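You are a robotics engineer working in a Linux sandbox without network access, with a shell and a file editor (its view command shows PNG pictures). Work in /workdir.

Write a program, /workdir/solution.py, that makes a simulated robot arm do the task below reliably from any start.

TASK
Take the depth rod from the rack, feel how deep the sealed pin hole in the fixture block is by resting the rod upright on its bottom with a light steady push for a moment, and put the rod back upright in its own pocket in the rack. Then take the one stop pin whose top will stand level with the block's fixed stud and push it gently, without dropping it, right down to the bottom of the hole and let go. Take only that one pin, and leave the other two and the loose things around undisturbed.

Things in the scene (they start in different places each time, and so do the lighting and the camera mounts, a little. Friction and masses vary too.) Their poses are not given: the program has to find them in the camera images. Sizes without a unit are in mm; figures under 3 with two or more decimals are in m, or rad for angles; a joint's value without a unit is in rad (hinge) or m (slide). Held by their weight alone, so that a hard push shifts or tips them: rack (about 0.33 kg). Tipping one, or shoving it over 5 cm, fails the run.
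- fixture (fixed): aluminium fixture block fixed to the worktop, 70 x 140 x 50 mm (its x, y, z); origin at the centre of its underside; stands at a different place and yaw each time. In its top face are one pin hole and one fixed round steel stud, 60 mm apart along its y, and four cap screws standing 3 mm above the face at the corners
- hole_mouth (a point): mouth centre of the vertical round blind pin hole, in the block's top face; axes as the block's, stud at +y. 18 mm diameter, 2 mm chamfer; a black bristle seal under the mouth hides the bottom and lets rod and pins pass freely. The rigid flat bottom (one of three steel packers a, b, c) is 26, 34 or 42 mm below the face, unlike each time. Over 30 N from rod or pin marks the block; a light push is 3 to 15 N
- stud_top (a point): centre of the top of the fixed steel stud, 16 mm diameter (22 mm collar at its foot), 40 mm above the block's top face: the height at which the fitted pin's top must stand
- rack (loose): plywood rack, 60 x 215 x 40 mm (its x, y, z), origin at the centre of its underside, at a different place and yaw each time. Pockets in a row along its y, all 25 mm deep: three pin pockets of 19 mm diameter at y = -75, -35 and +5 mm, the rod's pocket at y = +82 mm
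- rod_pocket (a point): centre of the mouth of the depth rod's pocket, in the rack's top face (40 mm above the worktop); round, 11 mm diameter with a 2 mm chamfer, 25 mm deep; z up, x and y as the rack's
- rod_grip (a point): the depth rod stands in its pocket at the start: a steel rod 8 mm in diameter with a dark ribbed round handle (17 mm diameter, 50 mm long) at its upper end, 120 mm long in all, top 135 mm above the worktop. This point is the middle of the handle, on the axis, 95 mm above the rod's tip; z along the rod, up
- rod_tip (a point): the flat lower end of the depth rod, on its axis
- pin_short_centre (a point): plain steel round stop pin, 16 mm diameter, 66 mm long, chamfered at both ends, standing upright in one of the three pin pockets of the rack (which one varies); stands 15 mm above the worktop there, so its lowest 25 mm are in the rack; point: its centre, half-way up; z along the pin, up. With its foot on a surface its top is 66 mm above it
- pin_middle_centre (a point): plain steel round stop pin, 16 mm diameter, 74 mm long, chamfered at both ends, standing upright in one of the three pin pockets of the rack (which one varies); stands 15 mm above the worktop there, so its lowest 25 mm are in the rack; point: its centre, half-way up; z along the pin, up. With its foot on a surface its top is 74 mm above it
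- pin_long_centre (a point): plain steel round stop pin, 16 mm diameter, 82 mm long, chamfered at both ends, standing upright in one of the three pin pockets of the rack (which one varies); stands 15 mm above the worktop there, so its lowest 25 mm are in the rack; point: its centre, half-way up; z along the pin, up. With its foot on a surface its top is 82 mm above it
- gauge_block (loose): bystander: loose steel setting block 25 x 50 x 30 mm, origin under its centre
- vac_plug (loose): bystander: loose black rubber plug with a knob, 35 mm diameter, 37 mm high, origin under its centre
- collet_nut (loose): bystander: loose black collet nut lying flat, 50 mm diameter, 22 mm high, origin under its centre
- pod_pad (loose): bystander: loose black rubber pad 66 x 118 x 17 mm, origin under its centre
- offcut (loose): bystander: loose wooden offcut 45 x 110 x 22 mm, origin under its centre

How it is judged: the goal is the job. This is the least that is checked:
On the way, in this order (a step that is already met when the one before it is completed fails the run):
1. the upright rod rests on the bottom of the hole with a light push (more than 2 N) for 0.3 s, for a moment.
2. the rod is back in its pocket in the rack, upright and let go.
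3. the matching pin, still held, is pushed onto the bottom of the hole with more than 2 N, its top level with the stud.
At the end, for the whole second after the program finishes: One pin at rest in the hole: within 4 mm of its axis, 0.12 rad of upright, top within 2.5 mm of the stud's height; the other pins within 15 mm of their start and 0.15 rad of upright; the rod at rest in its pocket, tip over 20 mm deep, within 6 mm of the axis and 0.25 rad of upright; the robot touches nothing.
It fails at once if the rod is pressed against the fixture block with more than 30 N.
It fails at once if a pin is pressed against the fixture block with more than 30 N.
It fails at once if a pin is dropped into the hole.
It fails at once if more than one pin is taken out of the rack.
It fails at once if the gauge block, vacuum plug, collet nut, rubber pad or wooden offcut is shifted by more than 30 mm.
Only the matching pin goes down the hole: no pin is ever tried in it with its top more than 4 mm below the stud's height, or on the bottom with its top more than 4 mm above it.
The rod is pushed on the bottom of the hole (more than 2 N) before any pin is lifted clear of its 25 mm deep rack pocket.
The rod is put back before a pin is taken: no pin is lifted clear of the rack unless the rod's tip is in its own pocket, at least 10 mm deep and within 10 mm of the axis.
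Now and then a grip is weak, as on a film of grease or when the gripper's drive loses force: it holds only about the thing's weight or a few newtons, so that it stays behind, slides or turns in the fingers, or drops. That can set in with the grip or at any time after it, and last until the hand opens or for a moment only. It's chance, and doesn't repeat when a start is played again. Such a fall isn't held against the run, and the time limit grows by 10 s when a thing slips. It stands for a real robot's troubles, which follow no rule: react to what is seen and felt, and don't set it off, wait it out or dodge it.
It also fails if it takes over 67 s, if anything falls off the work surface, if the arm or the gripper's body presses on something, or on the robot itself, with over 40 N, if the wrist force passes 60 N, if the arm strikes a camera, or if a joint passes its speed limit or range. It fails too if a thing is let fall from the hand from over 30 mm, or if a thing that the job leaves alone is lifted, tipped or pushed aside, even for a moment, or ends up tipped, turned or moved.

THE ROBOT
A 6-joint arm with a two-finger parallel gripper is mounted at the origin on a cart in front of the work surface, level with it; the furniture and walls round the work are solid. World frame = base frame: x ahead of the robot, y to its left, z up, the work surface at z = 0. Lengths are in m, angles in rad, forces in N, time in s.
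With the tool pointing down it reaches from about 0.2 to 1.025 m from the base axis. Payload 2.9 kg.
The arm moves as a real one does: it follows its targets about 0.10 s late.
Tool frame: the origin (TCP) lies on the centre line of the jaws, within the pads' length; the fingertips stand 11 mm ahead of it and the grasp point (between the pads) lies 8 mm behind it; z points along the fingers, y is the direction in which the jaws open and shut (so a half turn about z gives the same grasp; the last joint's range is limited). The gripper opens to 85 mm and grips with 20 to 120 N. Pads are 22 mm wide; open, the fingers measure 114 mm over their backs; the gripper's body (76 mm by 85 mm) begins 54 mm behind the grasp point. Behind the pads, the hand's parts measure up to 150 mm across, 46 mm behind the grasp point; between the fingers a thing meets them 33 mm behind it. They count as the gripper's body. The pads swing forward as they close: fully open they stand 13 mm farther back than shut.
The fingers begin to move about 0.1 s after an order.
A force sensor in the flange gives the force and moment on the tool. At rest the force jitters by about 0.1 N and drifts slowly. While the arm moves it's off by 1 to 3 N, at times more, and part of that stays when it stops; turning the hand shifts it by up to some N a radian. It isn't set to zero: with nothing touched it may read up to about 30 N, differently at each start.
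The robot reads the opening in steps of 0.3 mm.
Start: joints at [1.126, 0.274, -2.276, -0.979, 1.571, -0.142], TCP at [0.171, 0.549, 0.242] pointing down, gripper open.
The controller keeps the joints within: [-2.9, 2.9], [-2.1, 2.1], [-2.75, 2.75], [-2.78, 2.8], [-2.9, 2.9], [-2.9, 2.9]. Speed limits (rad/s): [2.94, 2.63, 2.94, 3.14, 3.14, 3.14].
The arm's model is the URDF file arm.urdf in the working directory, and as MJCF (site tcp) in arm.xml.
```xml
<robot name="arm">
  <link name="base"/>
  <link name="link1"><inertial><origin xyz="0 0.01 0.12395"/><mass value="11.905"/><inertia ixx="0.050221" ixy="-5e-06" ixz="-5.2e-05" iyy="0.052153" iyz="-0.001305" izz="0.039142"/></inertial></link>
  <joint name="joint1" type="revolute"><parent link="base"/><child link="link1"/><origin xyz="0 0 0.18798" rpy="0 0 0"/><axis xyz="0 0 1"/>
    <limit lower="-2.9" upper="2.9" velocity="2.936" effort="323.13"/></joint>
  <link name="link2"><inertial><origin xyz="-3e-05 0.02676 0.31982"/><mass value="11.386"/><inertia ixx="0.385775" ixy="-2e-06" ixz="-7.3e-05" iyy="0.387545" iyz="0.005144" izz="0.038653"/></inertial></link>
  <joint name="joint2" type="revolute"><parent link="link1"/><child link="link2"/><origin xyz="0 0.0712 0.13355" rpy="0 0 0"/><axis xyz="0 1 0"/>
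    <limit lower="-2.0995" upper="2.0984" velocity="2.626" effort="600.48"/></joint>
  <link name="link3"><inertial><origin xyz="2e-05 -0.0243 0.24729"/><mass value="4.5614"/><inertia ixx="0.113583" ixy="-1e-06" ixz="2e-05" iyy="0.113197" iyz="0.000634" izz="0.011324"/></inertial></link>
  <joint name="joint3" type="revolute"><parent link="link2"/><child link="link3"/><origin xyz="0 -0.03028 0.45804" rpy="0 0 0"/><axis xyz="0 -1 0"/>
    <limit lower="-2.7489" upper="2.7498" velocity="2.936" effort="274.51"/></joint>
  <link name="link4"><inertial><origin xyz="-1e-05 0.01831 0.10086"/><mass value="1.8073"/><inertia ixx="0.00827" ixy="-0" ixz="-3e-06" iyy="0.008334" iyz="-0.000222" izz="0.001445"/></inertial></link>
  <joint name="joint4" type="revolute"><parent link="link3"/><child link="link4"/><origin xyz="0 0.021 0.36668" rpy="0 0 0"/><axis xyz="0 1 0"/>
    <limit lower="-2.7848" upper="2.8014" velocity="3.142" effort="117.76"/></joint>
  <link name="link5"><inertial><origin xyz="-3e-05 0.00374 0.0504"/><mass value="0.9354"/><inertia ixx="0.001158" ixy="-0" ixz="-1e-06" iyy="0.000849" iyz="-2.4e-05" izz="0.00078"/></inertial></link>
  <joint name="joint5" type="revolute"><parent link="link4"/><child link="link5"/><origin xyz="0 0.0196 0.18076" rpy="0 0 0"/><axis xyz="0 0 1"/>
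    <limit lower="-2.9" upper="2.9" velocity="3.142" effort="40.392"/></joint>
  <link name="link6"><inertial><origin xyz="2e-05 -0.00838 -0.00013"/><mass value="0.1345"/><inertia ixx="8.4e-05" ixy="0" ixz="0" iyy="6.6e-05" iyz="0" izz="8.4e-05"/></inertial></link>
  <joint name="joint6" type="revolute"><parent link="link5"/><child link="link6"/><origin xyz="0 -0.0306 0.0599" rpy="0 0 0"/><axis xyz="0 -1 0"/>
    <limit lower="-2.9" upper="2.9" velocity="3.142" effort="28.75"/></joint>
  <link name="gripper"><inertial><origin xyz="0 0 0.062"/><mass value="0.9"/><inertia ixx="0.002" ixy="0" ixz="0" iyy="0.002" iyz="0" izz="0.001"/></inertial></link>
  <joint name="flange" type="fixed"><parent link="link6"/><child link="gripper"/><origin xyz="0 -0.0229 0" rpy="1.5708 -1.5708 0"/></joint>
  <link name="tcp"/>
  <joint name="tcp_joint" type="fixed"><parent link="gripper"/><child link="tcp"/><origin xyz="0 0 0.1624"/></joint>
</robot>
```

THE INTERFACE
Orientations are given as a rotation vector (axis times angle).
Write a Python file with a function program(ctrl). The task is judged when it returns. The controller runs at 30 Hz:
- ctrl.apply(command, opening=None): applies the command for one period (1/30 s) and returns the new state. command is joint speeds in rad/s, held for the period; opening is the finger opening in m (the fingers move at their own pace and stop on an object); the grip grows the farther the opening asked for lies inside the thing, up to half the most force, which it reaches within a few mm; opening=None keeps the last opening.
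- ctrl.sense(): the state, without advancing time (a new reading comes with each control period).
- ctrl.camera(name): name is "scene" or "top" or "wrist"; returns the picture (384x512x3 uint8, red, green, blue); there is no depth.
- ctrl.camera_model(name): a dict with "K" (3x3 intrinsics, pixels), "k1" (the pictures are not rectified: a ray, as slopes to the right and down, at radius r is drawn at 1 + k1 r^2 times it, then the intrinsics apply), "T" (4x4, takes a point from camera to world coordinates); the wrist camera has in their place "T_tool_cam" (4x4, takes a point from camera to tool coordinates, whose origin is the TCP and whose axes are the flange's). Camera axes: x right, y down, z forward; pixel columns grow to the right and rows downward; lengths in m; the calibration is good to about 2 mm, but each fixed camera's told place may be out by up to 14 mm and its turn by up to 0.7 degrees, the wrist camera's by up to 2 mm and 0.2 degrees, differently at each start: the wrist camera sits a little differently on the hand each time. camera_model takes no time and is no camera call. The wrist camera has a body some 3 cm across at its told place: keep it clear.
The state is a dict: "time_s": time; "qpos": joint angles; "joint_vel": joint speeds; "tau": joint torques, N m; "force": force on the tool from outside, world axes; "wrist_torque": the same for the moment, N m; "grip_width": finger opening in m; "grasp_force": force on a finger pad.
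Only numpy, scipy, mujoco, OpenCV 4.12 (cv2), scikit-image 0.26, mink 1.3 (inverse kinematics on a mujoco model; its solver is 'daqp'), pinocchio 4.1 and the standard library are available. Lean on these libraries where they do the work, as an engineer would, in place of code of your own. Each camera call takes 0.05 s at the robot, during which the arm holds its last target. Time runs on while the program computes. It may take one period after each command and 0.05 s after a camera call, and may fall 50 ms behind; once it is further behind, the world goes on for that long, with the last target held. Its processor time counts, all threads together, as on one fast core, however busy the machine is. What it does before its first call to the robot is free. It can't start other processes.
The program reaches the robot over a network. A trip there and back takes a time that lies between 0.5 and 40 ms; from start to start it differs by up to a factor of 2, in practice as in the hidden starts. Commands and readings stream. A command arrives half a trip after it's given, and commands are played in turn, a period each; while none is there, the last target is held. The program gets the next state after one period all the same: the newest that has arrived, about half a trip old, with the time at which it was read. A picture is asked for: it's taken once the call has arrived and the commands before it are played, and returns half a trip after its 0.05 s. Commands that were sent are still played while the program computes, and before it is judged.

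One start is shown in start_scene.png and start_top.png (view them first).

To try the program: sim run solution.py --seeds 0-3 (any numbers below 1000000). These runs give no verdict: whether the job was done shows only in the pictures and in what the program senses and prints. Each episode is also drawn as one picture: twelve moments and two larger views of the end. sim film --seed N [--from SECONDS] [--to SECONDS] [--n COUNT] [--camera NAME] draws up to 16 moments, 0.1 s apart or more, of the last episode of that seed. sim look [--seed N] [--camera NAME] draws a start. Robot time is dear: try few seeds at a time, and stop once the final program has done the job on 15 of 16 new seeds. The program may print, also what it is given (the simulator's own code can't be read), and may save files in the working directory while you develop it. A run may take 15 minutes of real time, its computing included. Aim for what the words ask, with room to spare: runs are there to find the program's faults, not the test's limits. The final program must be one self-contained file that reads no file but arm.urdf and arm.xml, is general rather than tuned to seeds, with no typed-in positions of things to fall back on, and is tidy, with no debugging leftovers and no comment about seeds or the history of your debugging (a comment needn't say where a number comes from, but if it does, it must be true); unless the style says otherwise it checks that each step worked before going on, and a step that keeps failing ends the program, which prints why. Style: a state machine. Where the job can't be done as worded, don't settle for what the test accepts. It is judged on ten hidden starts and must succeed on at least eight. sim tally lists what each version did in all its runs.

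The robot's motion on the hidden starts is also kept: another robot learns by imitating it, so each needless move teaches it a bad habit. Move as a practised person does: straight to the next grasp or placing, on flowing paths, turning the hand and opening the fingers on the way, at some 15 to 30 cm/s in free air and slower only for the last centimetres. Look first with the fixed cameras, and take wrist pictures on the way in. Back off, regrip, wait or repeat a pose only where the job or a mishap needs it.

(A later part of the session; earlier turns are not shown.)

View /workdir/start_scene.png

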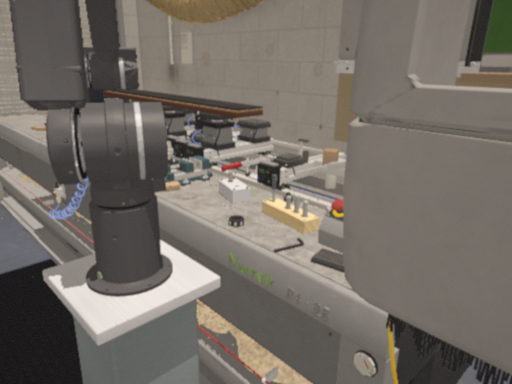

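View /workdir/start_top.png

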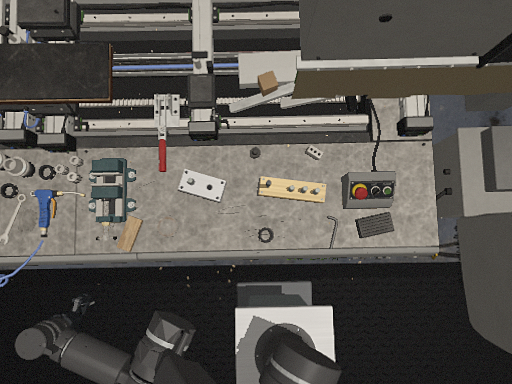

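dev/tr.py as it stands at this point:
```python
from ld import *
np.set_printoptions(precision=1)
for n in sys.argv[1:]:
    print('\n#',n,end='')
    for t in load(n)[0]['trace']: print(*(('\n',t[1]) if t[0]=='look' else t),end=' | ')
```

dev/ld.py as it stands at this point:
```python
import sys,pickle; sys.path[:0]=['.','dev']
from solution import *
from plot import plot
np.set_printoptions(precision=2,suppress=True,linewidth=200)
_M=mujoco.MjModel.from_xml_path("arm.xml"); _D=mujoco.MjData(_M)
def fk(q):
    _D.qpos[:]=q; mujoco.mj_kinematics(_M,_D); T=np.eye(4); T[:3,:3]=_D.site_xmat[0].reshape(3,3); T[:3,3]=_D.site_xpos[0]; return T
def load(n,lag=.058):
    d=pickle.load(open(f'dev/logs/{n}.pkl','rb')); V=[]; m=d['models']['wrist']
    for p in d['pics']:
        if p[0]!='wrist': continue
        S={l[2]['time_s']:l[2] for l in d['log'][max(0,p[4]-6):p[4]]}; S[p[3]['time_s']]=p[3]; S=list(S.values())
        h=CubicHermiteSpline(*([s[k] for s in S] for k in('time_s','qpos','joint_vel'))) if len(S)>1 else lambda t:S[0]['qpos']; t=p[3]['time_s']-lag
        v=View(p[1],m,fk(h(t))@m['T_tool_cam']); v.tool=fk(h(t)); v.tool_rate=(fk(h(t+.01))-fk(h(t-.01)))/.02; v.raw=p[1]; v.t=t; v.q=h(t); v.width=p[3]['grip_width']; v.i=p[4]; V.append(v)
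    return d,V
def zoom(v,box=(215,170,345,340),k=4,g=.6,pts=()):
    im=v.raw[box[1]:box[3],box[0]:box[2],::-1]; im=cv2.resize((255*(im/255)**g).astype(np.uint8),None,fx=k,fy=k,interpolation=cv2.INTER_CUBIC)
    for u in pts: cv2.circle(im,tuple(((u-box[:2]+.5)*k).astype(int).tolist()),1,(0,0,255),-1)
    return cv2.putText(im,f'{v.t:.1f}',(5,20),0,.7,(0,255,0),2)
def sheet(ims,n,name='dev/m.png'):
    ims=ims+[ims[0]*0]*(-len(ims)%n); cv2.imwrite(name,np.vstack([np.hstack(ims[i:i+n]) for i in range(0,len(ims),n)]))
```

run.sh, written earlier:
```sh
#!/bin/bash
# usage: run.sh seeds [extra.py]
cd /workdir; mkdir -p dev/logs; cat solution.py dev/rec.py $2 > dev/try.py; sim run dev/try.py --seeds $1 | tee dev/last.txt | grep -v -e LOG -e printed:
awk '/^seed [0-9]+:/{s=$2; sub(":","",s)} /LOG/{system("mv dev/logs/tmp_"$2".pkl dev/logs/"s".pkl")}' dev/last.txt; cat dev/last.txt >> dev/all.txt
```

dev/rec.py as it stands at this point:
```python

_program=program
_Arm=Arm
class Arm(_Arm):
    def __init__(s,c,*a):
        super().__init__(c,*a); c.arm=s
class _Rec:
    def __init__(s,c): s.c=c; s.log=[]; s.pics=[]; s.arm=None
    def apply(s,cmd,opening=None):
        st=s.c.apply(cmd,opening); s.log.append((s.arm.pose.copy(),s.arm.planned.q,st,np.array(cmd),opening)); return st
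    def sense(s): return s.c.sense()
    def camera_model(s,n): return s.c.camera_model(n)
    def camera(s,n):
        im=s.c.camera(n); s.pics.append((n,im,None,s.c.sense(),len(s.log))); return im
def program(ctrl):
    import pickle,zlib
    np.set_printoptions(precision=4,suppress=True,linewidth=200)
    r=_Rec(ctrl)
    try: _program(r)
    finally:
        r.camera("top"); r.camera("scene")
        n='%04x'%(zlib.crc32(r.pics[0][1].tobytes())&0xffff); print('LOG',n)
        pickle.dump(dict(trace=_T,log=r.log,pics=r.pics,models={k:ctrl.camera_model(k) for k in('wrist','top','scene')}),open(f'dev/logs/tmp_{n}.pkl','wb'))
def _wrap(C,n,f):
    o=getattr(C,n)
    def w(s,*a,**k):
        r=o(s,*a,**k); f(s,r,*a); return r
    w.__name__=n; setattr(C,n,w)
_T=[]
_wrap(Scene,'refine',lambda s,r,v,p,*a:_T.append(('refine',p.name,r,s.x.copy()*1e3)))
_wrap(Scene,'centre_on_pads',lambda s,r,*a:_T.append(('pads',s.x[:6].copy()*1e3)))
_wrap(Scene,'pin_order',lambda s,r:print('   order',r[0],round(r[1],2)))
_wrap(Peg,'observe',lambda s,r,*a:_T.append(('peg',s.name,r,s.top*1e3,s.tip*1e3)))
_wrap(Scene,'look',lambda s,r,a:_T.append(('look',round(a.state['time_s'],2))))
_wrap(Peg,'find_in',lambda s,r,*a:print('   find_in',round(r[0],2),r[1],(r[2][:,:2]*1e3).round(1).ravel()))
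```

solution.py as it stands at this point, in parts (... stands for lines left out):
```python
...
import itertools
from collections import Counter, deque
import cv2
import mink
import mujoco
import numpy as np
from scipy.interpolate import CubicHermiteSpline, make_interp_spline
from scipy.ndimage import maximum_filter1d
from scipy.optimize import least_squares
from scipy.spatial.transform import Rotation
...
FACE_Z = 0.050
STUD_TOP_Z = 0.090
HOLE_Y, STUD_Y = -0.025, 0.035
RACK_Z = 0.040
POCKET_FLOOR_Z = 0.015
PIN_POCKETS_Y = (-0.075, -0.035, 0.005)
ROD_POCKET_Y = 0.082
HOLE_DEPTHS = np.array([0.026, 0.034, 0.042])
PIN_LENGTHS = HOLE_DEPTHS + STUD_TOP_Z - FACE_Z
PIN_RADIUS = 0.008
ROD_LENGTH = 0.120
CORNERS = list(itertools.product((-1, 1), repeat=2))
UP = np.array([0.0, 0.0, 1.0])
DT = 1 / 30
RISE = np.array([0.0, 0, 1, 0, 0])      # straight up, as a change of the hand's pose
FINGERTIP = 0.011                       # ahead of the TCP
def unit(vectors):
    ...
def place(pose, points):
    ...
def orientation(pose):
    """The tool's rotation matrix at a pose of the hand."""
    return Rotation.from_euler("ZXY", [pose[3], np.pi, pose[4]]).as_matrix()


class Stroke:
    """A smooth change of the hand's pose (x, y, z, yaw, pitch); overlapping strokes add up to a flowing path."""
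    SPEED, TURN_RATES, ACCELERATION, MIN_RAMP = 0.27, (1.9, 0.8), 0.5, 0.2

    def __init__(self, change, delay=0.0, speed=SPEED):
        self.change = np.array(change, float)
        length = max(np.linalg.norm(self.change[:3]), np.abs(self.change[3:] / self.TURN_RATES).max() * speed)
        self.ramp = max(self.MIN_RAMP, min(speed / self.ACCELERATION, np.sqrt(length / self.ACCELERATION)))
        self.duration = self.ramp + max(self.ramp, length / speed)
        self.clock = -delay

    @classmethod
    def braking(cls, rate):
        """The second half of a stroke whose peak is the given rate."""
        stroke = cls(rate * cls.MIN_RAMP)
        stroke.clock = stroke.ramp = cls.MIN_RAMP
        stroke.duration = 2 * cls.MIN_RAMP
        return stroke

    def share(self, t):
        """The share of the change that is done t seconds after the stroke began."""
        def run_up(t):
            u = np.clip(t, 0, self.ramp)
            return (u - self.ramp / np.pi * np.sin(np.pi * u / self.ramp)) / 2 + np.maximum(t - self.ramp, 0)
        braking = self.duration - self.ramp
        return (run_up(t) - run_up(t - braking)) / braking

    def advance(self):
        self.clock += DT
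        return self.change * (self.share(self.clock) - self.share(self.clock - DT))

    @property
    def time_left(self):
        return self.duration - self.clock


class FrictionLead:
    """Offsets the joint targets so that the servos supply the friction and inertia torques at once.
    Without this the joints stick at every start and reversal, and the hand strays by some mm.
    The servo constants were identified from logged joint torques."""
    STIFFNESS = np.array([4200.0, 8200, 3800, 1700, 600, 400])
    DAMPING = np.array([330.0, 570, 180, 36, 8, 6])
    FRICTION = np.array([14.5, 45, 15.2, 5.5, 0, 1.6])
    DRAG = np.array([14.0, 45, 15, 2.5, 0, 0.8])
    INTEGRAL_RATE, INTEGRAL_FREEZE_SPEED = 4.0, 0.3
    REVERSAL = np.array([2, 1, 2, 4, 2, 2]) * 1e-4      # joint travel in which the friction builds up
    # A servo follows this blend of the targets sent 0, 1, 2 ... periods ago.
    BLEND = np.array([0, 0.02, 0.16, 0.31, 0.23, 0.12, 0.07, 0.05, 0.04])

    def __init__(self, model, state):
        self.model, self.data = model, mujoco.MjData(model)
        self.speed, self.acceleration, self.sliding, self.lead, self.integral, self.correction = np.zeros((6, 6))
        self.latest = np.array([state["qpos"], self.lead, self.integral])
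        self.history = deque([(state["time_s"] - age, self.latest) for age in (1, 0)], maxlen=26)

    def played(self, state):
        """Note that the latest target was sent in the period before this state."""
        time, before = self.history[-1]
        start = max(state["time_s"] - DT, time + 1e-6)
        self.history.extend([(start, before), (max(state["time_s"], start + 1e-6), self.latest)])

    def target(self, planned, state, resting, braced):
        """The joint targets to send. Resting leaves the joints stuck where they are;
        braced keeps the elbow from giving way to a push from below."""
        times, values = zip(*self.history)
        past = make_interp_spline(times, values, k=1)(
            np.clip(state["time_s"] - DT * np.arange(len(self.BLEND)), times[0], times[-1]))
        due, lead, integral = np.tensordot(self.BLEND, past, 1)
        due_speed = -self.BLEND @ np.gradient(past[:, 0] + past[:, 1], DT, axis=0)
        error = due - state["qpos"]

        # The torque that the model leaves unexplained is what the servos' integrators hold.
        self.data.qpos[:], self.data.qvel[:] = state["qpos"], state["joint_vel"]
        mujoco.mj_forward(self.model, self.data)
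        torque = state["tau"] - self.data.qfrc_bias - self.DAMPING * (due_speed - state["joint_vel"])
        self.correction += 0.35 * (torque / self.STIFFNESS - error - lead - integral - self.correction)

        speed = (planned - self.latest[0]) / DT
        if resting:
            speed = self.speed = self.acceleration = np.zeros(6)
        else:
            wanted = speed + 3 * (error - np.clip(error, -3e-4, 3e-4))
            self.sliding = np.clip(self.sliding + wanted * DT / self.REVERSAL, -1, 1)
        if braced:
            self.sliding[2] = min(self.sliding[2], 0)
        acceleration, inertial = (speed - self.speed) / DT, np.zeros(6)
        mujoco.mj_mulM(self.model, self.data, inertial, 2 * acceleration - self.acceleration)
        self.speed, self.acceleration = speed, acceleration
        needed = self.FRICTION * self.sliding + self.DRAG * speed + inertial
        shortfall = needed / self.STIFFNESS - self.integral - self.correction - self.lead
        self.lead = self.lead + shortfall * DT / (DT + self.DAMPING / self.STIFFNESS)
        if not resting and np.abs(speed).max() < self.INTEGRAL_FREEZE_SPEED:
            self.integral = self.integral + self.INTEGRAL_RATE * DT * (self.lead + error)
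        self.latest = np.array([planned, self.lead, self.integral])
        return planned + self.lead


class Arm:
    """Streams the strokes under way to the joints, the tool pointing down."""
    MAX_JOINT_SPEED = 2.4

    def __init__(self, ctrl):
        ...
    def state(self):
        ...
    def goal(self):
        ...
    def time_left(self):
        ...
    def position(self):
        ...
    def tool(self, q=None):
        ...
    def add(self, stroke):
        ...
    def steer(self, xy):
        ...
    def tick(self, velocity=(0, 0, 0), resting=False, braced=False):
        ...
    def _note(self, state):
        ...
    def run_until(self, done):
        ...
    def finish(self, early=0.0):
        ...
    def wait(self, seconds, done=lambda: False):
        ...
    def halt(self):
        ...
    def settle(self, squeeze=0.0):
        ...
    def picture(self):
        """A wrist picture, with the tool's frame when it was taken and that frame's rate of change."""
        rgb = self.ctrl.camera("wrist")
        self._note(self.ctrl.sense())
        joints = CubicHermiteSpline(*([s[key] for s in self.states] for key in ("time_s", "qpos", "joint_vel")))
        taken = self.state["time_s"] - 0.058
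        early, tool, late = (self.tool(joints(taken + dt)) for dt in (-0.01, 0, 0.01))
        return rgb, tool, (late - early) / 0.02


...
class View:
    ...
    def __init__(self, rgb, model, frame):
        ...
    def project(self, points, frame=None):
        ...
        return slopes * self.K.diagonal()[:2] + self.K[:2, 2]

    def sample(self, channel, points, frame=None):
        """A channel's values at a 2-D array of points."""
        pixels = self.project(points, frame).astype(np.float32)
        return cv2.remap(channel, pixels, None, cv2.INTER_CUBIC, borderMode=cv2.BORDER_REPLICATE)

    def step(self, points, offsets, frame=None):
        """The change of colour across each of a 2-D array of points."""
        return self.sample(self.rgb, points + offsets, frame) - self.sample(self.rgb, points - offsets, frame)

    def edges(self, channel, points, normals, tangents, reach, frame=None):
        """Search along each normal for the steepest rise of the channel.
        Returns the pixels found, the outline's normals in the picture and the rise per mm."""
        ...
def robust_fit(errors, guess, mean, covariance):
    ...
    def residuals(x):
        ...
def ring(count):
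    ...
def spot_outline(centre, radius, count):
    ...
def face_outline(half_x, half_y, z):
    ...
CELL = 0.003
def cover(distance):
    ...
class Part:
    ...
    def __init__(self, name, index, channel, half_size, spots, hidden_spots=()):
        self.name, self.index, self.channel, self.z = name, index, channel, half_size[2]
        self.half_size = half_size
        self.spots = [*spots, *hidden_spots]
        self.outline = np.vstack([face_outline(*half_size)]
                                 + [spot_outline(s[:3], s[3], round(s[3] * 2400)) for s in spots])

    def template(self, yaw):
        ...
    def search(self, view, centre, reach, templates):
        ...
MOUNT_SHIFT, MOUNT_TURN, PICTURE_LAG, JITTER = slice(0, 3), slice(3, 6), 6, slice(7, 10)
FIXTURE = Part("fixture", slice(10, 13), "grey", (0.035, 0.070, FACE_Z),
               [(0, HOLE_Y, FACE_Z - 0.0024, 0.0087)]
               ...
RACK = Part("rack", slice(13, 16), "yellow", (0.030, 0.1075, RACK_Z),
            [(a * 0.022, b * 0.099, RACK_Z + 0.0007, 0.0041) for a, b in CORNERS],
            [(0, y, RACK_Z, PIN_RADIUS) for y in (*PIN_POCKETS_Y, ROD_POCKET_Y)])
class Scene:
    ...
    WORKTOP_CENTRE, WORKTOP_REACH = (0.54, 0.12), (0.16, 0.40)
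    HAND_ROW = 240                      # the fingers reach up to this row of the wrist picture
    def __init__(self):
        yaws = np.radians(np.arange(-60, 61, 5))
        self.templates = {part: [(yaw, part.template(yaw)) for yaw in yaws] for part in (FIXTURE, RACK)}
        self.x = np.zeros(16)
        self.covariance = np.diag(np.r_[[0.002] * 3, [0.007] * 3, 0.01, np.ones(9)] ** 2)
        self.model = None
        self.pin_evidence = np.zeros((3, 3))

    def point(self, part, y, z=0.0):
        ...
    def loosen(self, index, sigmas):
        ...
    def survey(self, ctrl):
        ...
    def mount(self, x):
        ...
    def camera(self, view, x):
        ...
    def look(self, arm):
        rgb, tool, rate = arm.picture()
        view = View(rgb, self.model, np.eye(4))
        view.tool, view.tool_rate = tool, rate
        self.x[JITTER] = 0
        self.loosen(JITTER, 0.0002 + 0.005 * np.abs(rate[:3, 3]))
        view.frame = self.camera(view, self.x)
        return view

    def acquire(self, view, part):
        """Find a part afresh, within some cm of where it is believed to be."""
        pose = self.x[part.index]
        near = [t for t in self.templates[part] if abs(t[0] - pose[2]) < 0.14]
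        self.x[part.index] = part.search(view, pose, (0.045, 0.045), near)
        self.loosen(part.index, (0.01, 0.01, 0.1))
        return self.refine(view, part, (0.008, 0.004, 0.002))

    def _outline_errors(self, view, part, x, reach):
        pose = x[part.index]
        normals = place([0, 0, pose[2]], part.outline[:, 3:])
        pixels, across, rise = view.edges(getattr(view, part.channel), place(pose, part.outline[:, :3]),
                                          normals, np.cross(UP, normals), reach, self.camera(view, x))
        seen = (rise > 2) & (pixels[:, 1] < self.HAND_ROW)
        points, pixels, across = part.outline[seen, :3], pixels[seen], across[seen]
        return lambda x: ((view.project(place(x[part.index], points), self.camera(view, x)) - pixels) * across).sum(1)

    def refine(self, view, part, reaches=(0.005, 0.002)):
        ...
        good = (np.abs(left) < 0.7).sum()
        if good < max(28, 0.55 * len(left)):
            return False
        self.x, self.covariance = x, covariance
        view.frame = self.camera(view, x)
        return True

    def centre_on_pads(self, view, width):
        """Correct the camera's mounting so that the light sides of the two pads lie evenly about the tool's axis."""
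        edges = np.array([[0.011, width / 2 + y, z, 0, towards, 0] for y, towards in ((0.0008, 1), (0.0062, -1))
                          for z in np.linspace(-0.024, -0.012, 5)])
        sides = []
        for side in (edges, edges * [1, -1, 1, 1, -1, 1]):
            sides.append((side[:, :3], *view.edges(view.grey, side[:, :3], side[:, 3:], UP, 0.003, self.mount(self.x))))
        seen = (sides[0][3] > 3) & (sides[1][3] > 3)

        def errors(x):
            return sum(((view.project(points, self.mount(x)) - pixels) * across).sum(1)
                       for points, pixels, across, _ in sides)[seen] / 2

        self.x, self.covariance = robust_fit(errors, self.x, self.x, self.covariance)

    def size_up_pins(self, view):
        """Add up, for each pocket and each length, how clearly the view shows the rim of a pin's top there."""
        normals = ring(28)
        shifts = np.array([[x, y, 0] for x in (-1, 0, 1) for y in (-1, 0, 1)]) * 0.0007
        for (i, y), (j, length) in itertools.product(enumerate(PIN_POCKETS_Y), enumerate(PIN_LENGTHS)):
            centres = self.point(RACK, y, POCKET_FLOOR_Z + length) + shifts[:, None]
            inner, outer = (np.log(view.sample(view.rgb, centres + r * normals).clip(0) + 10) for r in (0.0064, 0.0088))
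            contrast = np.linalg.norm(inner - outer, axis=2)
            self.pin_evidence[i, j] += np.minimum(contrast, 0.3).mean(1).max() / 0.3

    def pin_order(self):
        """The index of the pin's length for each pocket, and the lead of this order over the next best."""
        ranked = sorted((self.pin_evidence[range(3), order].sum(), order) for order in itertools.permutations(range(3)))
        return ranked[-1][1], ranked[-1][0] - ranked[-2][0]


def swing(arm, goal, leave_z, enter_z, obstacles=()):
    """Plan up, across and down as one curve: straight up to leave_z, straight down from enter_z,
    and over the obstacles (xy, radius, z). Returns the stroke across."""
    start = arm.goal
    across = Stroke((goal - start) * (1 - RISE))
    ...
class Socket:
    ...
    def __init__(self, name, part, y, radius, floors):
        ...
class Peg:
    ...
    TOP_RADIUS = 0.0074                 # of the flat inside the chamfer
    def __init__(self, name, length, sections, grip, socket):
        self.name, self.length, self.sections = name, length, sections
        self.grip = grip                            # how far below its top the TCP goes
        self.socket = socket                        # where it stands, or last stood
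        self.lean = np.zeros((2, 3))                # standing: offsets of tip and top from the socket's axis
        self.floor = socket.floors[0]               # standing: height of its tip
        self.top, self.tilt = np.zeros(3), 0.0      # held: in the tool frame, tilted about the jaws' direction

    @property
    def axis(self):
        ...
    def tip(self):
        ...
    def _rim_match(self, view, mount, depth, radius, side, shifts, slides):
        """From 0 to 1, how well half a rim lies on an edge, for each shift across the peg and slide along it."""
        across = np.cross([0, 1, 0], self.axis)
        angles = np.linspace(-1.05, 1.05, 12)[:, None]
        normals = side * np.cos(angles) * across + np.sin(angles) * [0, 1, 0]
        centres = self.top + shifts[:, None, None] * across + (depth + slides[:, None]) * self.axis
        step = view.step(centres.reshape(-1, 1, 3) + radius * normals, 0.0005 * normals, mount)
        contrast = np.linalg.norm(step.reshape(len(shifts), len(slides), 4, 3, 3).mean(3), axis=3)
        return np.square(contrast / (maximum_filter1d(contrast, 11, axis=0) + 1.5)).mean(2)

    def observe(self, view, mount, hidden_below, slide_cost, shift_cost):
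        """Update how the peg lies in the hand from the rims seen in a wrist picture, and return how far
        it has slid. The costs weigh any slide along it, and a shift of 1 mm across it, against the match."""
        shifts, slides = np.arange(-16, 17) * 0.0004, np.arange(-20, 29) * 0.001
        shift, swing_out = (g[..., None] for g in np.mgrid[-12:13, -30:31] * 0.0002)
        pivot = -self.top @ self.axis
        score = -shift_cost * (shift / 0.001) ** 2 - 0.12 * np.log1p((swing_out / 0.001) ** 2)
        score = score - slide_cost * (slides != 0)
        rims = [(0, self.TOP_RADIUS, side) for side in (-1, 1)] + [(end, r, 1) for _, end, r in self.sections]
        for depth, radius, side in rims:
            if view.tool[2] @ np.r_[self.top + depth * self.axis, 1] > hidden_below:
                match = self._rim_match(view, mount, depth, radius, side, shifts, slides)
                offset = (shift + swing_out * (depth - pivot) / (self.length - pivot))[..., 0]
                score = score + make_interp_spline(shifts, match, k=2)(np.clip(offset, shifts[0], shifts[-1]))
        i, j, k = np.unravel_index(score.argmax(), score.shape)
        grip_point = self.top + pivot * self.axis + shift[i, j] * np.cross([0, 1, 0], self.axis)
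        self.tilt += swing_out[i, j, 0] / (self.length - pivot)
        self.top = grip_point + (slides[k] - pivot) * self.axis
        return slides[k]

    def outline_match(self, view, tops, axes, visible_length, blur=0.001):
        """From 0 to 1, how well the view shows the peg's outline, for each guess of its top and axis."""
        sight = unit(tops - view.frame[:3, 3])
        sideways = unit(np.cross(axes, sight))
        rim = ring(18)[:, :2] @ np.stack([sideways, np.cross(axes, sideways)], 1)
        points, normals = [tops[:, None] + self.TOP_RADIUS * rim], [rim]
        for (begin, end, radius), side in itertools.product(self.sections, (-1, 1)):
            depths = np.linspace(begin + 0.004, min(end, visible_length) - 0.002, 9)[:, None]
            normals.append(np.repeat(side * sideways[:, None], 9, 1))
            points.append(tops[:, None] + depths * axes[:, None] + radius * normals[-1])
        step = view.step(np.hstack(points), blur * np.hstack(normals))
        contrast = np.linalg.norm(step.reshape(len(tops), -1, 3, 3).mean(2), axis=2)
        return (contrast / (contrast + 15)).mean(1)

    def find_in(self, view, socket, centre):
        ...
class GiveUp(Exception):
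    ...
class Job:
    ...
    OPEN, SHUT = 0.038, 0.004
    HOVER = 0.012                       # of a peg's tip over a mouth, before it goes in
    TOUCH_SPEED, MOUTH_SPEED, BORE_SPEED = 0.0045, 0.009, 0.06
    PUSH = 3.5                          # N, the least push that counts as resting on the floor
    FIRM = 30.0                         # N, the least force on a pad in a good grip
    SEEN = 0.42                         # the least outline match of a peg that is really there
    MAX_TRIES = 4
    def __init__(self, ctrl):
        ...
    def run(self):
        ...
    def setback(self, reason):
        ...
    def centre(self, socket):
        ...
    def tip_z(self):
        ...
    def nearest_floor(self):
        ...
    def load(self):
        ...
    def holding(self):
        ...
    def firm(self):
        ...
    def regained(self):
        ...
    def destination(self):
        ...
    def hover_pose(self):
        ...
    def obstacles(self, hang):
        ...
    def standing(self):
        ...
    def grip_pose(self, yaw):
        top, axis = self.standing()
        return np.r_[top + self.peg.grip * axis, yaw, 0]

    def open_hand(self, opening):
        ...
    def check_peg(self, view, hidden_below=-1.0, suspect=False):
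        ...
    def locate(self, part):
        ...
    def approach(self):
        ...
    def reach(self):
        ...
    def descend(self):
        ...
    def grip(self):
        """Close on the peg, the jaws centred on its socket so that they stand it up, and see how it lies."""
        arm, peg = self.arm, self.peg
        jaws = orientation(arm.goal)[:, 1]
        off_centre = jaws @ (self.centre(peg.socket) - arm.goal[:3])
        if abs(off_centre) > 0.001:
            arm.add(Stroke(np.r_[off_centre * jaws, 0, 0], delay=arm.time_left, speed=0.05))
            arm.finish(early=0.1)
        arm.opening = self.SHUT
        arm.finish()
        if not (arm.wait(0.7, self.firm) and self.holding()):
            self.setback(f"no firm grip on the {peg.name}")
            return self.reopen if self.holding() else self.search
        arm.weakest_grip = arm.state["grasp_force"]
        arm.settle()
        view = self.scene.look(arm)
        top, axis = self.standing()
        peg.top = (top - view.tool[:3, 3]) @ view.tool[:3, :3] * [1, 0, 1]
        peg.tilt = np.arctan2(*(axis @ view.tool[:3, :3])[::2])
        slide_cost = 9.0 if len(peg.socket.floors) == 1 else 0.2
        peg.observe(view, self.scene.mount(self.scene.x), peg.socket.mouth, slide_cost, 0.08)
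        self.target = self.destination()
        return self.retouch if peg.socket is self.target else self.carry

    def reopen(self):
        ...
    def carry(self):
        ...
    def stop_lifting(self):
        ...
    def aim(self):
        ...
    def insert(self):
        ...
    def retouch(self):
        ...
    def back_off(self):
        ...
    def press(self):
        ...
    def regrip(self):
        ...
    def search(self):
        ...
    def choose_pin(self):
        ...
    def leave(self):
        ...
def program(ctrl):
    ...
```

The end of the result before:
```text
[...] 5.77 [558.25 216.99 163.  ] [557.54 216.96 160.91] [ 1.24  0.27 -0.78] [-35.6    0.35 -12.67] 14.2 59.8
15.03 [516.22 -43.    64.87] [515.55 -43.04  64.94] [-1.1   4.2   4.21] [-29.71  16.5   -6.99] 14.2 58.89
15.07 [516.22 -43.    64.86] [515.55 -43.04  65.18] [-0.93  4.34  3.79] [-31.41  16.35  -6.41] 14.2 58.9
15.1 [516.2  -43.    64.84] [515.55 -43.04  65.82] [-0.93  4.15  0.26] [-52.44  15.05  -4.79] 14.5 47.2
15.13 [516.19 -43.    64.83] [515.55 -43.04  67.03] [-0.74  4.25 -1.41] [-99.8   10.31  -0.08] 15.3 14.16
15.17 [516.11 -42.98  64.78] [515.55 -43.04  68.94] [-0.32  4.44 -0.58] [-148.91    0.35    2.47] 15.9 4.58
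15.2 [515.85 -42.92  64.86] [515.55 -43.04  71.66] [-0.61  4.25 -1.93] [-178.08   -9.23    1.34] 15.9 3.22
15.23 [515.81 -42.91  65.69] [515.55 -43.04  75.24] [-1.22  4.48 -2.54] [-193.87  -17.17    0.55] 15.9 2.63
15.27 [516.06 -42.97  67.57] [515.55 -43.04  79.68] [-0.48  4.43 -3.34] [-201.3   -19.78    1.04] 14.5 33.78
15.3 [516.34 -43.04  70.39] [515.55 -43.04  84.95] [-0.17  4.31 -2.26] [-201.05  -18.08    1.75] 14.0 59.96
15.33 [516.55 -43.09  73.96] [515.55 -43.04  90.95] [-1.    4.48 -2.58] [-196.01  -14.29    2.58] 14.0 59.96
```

```bash
cd /workdir; sed -i 's/^        r.camera("top"); r.camera("scene")/        try: r.camera("top")\n        except BaseException: pass/' dev/rec.py; cat > dev/noins.py <<'E'
Job.insert=lambda s:None
E
dev/run.sh 19 dev/noins.py; python dev/tr.py 19 | tr -s ' '; cat > dev/a8.py <<'E'
from ld import *
d,V=load(19); xs=[t[3]/1e3 for t in d['trace'] if t[0]=='refine' and t[1]=='fixture']; S=Scene(); S.model=d['models']['wrist']
sheet([zoom(v,(0,80,400,300),2,1,v.project(place(x[10:13],FIXTURE.outline[:,:3]),S.camera(v,x))) for v,x in((V[0],xs[0]),(V[-1],xs[-1]))],2)
E
python dev/a8.py
```

View /workdir/dev/m.png

```text
seed 19: ran (7.28 s, 0.05 s of it while the program computed)
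  peaks (forces smoothed over 0.04 s; joint_speed as a share of its limit): {'wrist_N': 7.02, 'joint_speed': 0.23}
seed 19 drawn, picture: /workdir/pics/film_30_19.png
1 run

# 19
 2.56 | pads [ 0. -0. -0. 0. -0.1 0.1] | refine rack True [ -0.1 -0.1 2.1 3.8 0.3 0.5 0.5 -0. -0. -0. 522. 309. -349.1 512.1 -20.8 -3. ] | refine fixture True [ -0.2 -0.2 2.1 5.5 0.8 0.4 -0.2 -0. -0. -0. 521.3 287.9 -371.3 512.4 -20.7 -2.5] | 
 3.18 | refine rack True [ 0. -0.2 2.3 5.6 0.5 0.1 -6.9 0. -0. -0.2 519.9 290.1 -367.3 512.2 -18. 5.3] | 
 4.17 | peg rod 0.0 [ 0.1 0. -21. ] [-0.4 0. 99. ] | 
 5.83 | refine fixture True [ -0.1 0.5 2.1 6.6 -2.1 8.7 -6.9 -0.1 0. 0.3 522.4 290. -372.4 511.6 -18. -3.7] | peg rod 0.0 [ -0.1 0. -21. ] [-0.4 0. 99. ] |
```

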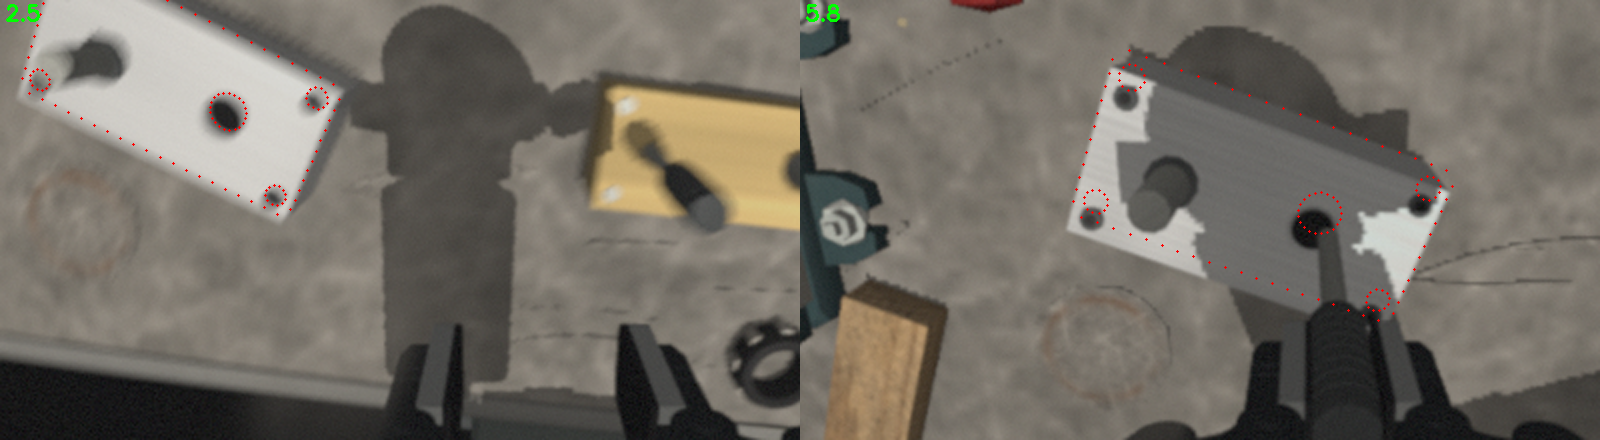

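```bash
cd /workdir; python - <<'E'
exec(open('dev/ed.py').read())
rep("[0.007] * 3, 0.01, np","[0.007] * 3, 0.025, np")
rep('''taken = self.state["time_s"] - 0.058''','''taken = self.state["time_s"] - self.PICTURE_AGE''')
rep("    MAX_JOINT_SPEED = 2.4\n","    MAX_JOINT_SPEED = 2.4\n    PICTURE_AGE = 0.065                 # typical, at the reading that follows it\n")
rep("        self.x[JITTER] = 0\n        self.loosen(JITTER, 0.0002 + 0.005 * np.abs(rate[:3, 3]))\n","        self.x[JITTER] = 0\n        self.loosen(JITTER, [0.0003] * 3)\n        self.covariance[JITTER, JITTER] += 0.007 ** 2 * np.outer(rate[:3, 3], rate[:3, 3])\n")
rep("""        self.x[part.index] = part.search(view, pose, (0.045, 0.045), near)
        self.loosen(part.index, (0.01, 0.01, 0.1))
        return self.refine(view, part, (0.008, 0.004, 0.002))
""","""        believed = self.x.copy(), self.covariance.copy()
        self.x[part.index] = part.search(view, pose, (0.045, 0.045), near)
        self.loosen(part.index, (0.01, 0.01, 0.1))
        if self.refine(view, part, (0.006, 0.004, 0.002)):
            return True
        self.x, self.covariance = believed
        return False

    def _best_shift(self, view, part):
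        \"\"\"The shift on the worktop, up to 15 mm each way, that puts most of a part's outline on edges.\"\"\"
        pose = self.x[part.index]
        shifts = np.mgrid[-10:11, -10:11, 0:1].reshape(3, -1).T * 0.0015
        rise = view.step(getattr(view, part.channel), place(pose, part.outline[:, :3]) + shifts[:, None],
                         place([0, 0, pose[2]], part.outline[:, 3:]) * 0.0012).clip(0)
        return shifts[(rise / (rise + 8)).sum(1).argmax(), :2]
""")
rep("    def step(self, points, offsets, frame=None):\n        \"\"\"The change of colour","    def step(self, channel, points, offsets, frame=None):\n        \"\"\"A channel's change")
rep("self.sample(self.rgb, points + offsets, frame) - self.sample(self.rgb, points - offsets, frame)","self.sample(channel, points + offsets, frame) - self.sample(channel, points - offsets, frame)")
rep("view.step(centres","view.step(view.rgb, centres"); rep("view.step(np.hstack","view.step(view.rgb, np.hstack")
between("        return lambda x: ((view.project(place","    def centre_on_pads",'''
        def errors(x):
            return ((view.project(place(x[part.index], points), self.camera(view, x)) - pixels) * across).sum(1)

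        return errors, np.flatnonzero(seen)

    def refine(self, view, part, reaches=(0.003, 0.002)):
        """Fit a part's outline to the view; False, and nothing changed, unless both its edges and its spots fit."""
        x = self.x.copy()
        x[part.index][:2] += self._best_shift(view, part)
        for reach in reaches:
            errors, seen = self._outline_errors(view, part, x, reach)
            x, covariance = robust_fit(errors, x, self.x, self.covariance)
        fitting = seen[np.abs(errors(x)) < 1.0]
        self.dbg = (len(fitting), len(seen), int((fitting >= part.first_spot).sum()))
        if len(fitting) < max(30, 0.55 * len(seen)) or (fitting >= part.first_spot).sum() < 0.2 * part.spot_points:
            return False
        self.x, self.covariance = x, covariance
        view.frame = self.camera(view, x)
        return True

''')
rep("""        self.outline = np.vstack([face_outline(*half_size)]
                                 + [spot_outline(s[:3], s[3], round(s[3] * 2400)) for s in spots])
""","""        border = face_outline(*half_size)
        self.outline = np.vstack([border] + [spot_outline(s[:3], s[3], round(s[3] * 2400)) for s in spots])
        self.first_spot, self.spot_points = len(border), len(self.outline) - len(border)
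""")
# in-hand pose follows the mount estimate
rep("        shifts, slides = np.arange(-16, 17) * 0.0004, np.arange(-20, 29) * 0.001\n","        self._follow(mount)\n        shifts, slides = np.arange(-16, 17) * 0.0004, np.arange(-20, 29) * 0.001\n")
rep("    def observe(self",'''    def _follow(self, mount):
        """Keep the peg on its line of sight when the camera's mounting has been corrected since it was seen."""
        sight = mount[:3, :3] @ self.mount[:3, :3].T @ (self.top - self.mount[:3, 3])
        self.top = (mount[:3, 3] + sight * ((self.top - mount[:3, 3]) @ self.axis) / (sight @ self.axis)) * [1, 0, 1]
        self.mount = mount

    def gripped(self, tool, mount, top, axis):
        """The hand has closed on the peg, which has this top and axis in the world."""
        self.top = (top - tool[:3, 3]) @ tool[:3, :3] * [1, 0, 1]
        self.tilt, self.mount = np.arctan2(*(axis @ tool[:3, :3])[::2]), mount

    def observe(self''')
rep("tilted about the jaws' direction\n","tilted about the jaws' direction\n        self.mount = None                           # held: the camera's mounting when it was last seen\n")
between("        top, axis = self.standing()\n        peg.top =","        self.target = self.destination()",'''        mount = self.scene.mount(self.scene.x)
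        peg.gripped(view.tool, mount, *self.standing())
        peg.observe(view, mount, peg.socket.mouth, slide_cost=9 if len(peg.socket.floors) == 1 else 0.2, shift_cost=0.08)
''')
save()
E
sed -i 's/lag=.058/lag=.065/' dev/ld.py
cat > dev/replay.py <<'E'
from ld import *
import glob,time
np.set_printoptions(precision=1)
def replay(n,quiet=False):
    d,V=load(n); S=Scene()
    class C:
        camera_model=lambda k:d['models'][k]; camera=lambda k:d['pics'][0][1]
    S.survey(C); i=-1; o=[]; est={'fixture':[],'rack':[]}; W=[]
    for t in d['trace']:
        if t[0]=='look':
            i+=1; done=set()
            class A: picture=lambda:(V[i].raw,V[i].tool,V[i].tool_rate)
            v=S.look(A); v.raw,v.t=V[i].raw,V[i].t; W.append(v)
        if t[0]=='pads': S.centre_on_pads(v,V[i].width)
        if t[0]=='refine' and t[1] not in done:
            done.add(t[1]); p=RACK if t[1]=='rack' else FIXTURE
            if i and p is RACK: S.covariance[p.index,p.index]+=np.diag([.001,.001,.01])**2
            r=S.acquire(v,p) if i==0 else S.refine(v,p); o.append(t[1][0]+'%d/%d/%d'%getattr(S,'dbg',(0,0,0))+('' if r else '!!!')); est[t[1]].append(S.point(p,ROD_POCKET_Y if p is RACK else HOLE_Y)[:2]*1e3)
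            if (i,t[1]) in((0,'fixture'),(1,'rack')): S.size_up_pins(v)
        v.x=S.x.copy()
    if not quiet: print(n,*o,S.x[:7]*1e3,*[np.linalg.norm(np.array(e)-e[-1],axis=1) for e in est.values()],S.pin_order()[0],S.pin_order()[1].round(2))
    return d,W,S
if __name__=='__main__':
    for n in sys.argv[1:] or range(6,26): replay(n)
E
python dev/replay.py | tr -s ' '
```

```text
6 r100/100/40 f130/130/66 r93/93/36 f127/130/66 r92/92/36 r35/35/5!!! f86/87/40 f81/88/34 [-0.1 -1.5 2.9 3.1 -2.2 -2.6 12.7] [1.7 0.4 0.1 0. ] [1.5 0.1 0. 0. ] (1, 2, 0) 1.6
7 r97/97/40 f133/133/69 r92/93/35 f120/123/64 r92/92/35 r40/40/10 f86/86/46 f88/91/48 [-0.3 -0.2 1.7 4.9 -3. -2.2 14.3] [1.6 0.2 0.1 0. ] [2.5 0.3 0.3 0. ] (1, 0, 2) 1.77
8 r99/100/40 f97/99/50 r92/92/35 f106/107/54 r94/96/35 r47/47/16 f98/101/49 f83/96/37 [ 0.2 0.1 1.9 3.6 -4.6 -4.2 5.9] [0.6 0.3 0.1 0. ] [0.7 0.6 0.5 0. ] (2, 1, 0) 1.42
9 r98/98/40 f127/133/63 r94/94/36 f124/129/62 r93/93/36 r56/56/20 f90/92/41 f81/91/33 [-0.2 -1.7 2.4 2. -2.8 -4.1 1.9] [2.3 0. 0.1 0. ] [0.7 0.1 0.3 0. ] (0, 1, 2) 1.46
10 r96/97/40 f120/121/63 r92/93/34 f121/124/65 r92/93/34 r40/40/10 f84/85/47 f89/93/50 [ 1.1 0.1 0.7 3.1 -0.9 -4.3 7. ] [1.6 1.2 0.1 0. ] [2.6 1.4 1.6 0. ] (2, 0, 1) 1.66
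11 r82/93/36 f66/110/25 f125/128/61 r91/93/35 f124/127/64 r92/93/36 r31/31/0!!! f87/93/40 f82/93/34 [ 0.9 -1.4 0.8 4.4 -3.8 -7.6 3.5] [4. 2.7 0.3 0.1 0. ] [3.4 0.2 0. 0. ] (0, 1, 2) 0.74
12 r99/99/40 f93/93/45 r92/93/35 f128/129/66 r92/92/36 r56/56/20 f91/92/43 f90/92/42 [-0.9 -1. 2.6 3.2 -0.9 -3.6 12.1] [1.3 1.2 0.1 0. ] [2.1 1.2 1.2 0. ] (1, 0, 2) 1.55
13 r99/100/40 f132/133/68 r93/93/36 f120/124/64 r92/93/36 r56/56/20 f84/85/39 f80/84/37 [-0.2 -1.9 2.6 1.9 -3.5 -6.3 6.5] [2.7 0.2 0. 0. ] [1.1 0.1 0.6 0. ] (0, 1, 2) 1.93
14 r84/85/33 f133/133/69 r91/93/36 f116/121/59 r93/93/36 r45/45/15 f89/91/46 f87/91/42 [ 0.8 -1.6 1.8 2.3 -1.3 -3.6 13.9] [2.9 1. 0.1 0. ] [3.3 1.1 1.2 0. ] (1, 0, 2) 1.62
15 r74/91/29 f44/69/25 r91/91/34 f111/113/59 r92/93/35 r30/32/0!!! f93/94/48 f86/93/40 [ -2.4 0.9 3. 11.5 -2. -3.4 -17.4] [7.6 1.4 0.8 0. ] [3. 1. 0. 0.] (1, 0, 2) 1.33
16 r100/100/40 f103/105/53 r93/94/36 f120/124/65 r95/95/36 r30/30/0!!! f104/107/56 f82/91/36 [ 0.4 -0.6 2.4 4.7 -3.1 -7.6 8.6] [0.9 0.6 0.1 0. ] [1.3 0.4 0. 0. ] (2, 1, 0) 1.34
17 r89/89/35 f128/130/67 r91/92/34 f124/125/66 r94/94/35 r36/36/6!!! f83/85/40 f82/90/37 [-1. -0.4 2.9 1.5 -4.4 -6. 5.6] [2.2 1. 0.1 0. ] [0.5 0.5 0. 0. ] (2, 0, 1) 1.0
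18 r91/93/40 f121/129/60 r89/91/35 f121/122/62 r91/92/35 r41/42/11 f103/105/53 f95/98/47 [ 0. -1.6 2.8 6.3 -0.6 -9.1 3.1] [4.7 0.2 0.2 0. ] [2.1 0.4 0.8 0. ] (1, 2, 0) 1.58
19 r80/89/37 f92/123/40 r92/93/35 f117/119/60 [ 0.2 -0.2 2. 3.5 -0.4 -2.6 -1.2] [4.5 0. ] [2.6 0. ] (1, 2, 0) 1.37
20 r93/94/40 f81/91/41 r90/90/35 f115/122/55 r91/91/36 r36/36/6!!! f85/91/41 f81/88/37 [-1. -1.3 2. 6.8 -0.7 -5.9 9. ] [1.3 0.9 0.1 0. ] [1.5 0.1 0. 0. ] (2, 0, 1) 1.64
21 r99/99/40 f132/133/68 r93/95/36 f121/124/66 r96/96/36 r56/56/20 f91/92/47 f85/92/40 [-0.8 -0.6 1.8 2.6 -4.9 -3.7 12.6] [1.2 0.7 0.1 0. ] [1.5 1.1 1.1 0. ] (2, 1, 0) 1.37
22 r99/99/40 f132/133/68 r93/94/36 f127/130/65 r92/92/35 r56/56/20 f97/102/47 f84/89/36 [ 0.7 -1. 0.8 1.7 -3.4 -1.6 20.1] [4.2 0.7 0.1 0. ] [4.9 1. 0.8 0. ] (1, 0, 2) 1.62
23 r87/95/40 f130/130/66 r92/93/35 f127/128/65 r95/96/36 r56/56/20 f90/92/42 f85/93/37 [-0.2 -1.2 3.1 4.8 -3.2 -8. 7.8] [1.2 0.4 0.1 0. ] [0.8 0.4 0.8 0. ] (0, 2, 1) 1.29
24 r90/90/35 f133/133/69 r94/95/36 f125/127/66 r92/92/36 r40/40/10 f100/102/51 f89/93/41 [-1.2 0.6 0.6 0.8 -1.6 -1.2 19.8] [4.7 1.5 0.1 0. ] [4.9 1.2 1.6 0. ] (1, 2, 0) 1.22
25 r80/88/40 f127/132/64 r88/89/35 f124/128/63 r88/88/35 r34/34/4!!! f92/93/44 f84/92/36 [ 0.7 -0. 1.8 2.3 -0. -4. 6.3] [0.5 0.6 0.1 0. ] [0.9 0.3 0. 0. ] (1, 0, 2) 1.64
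```

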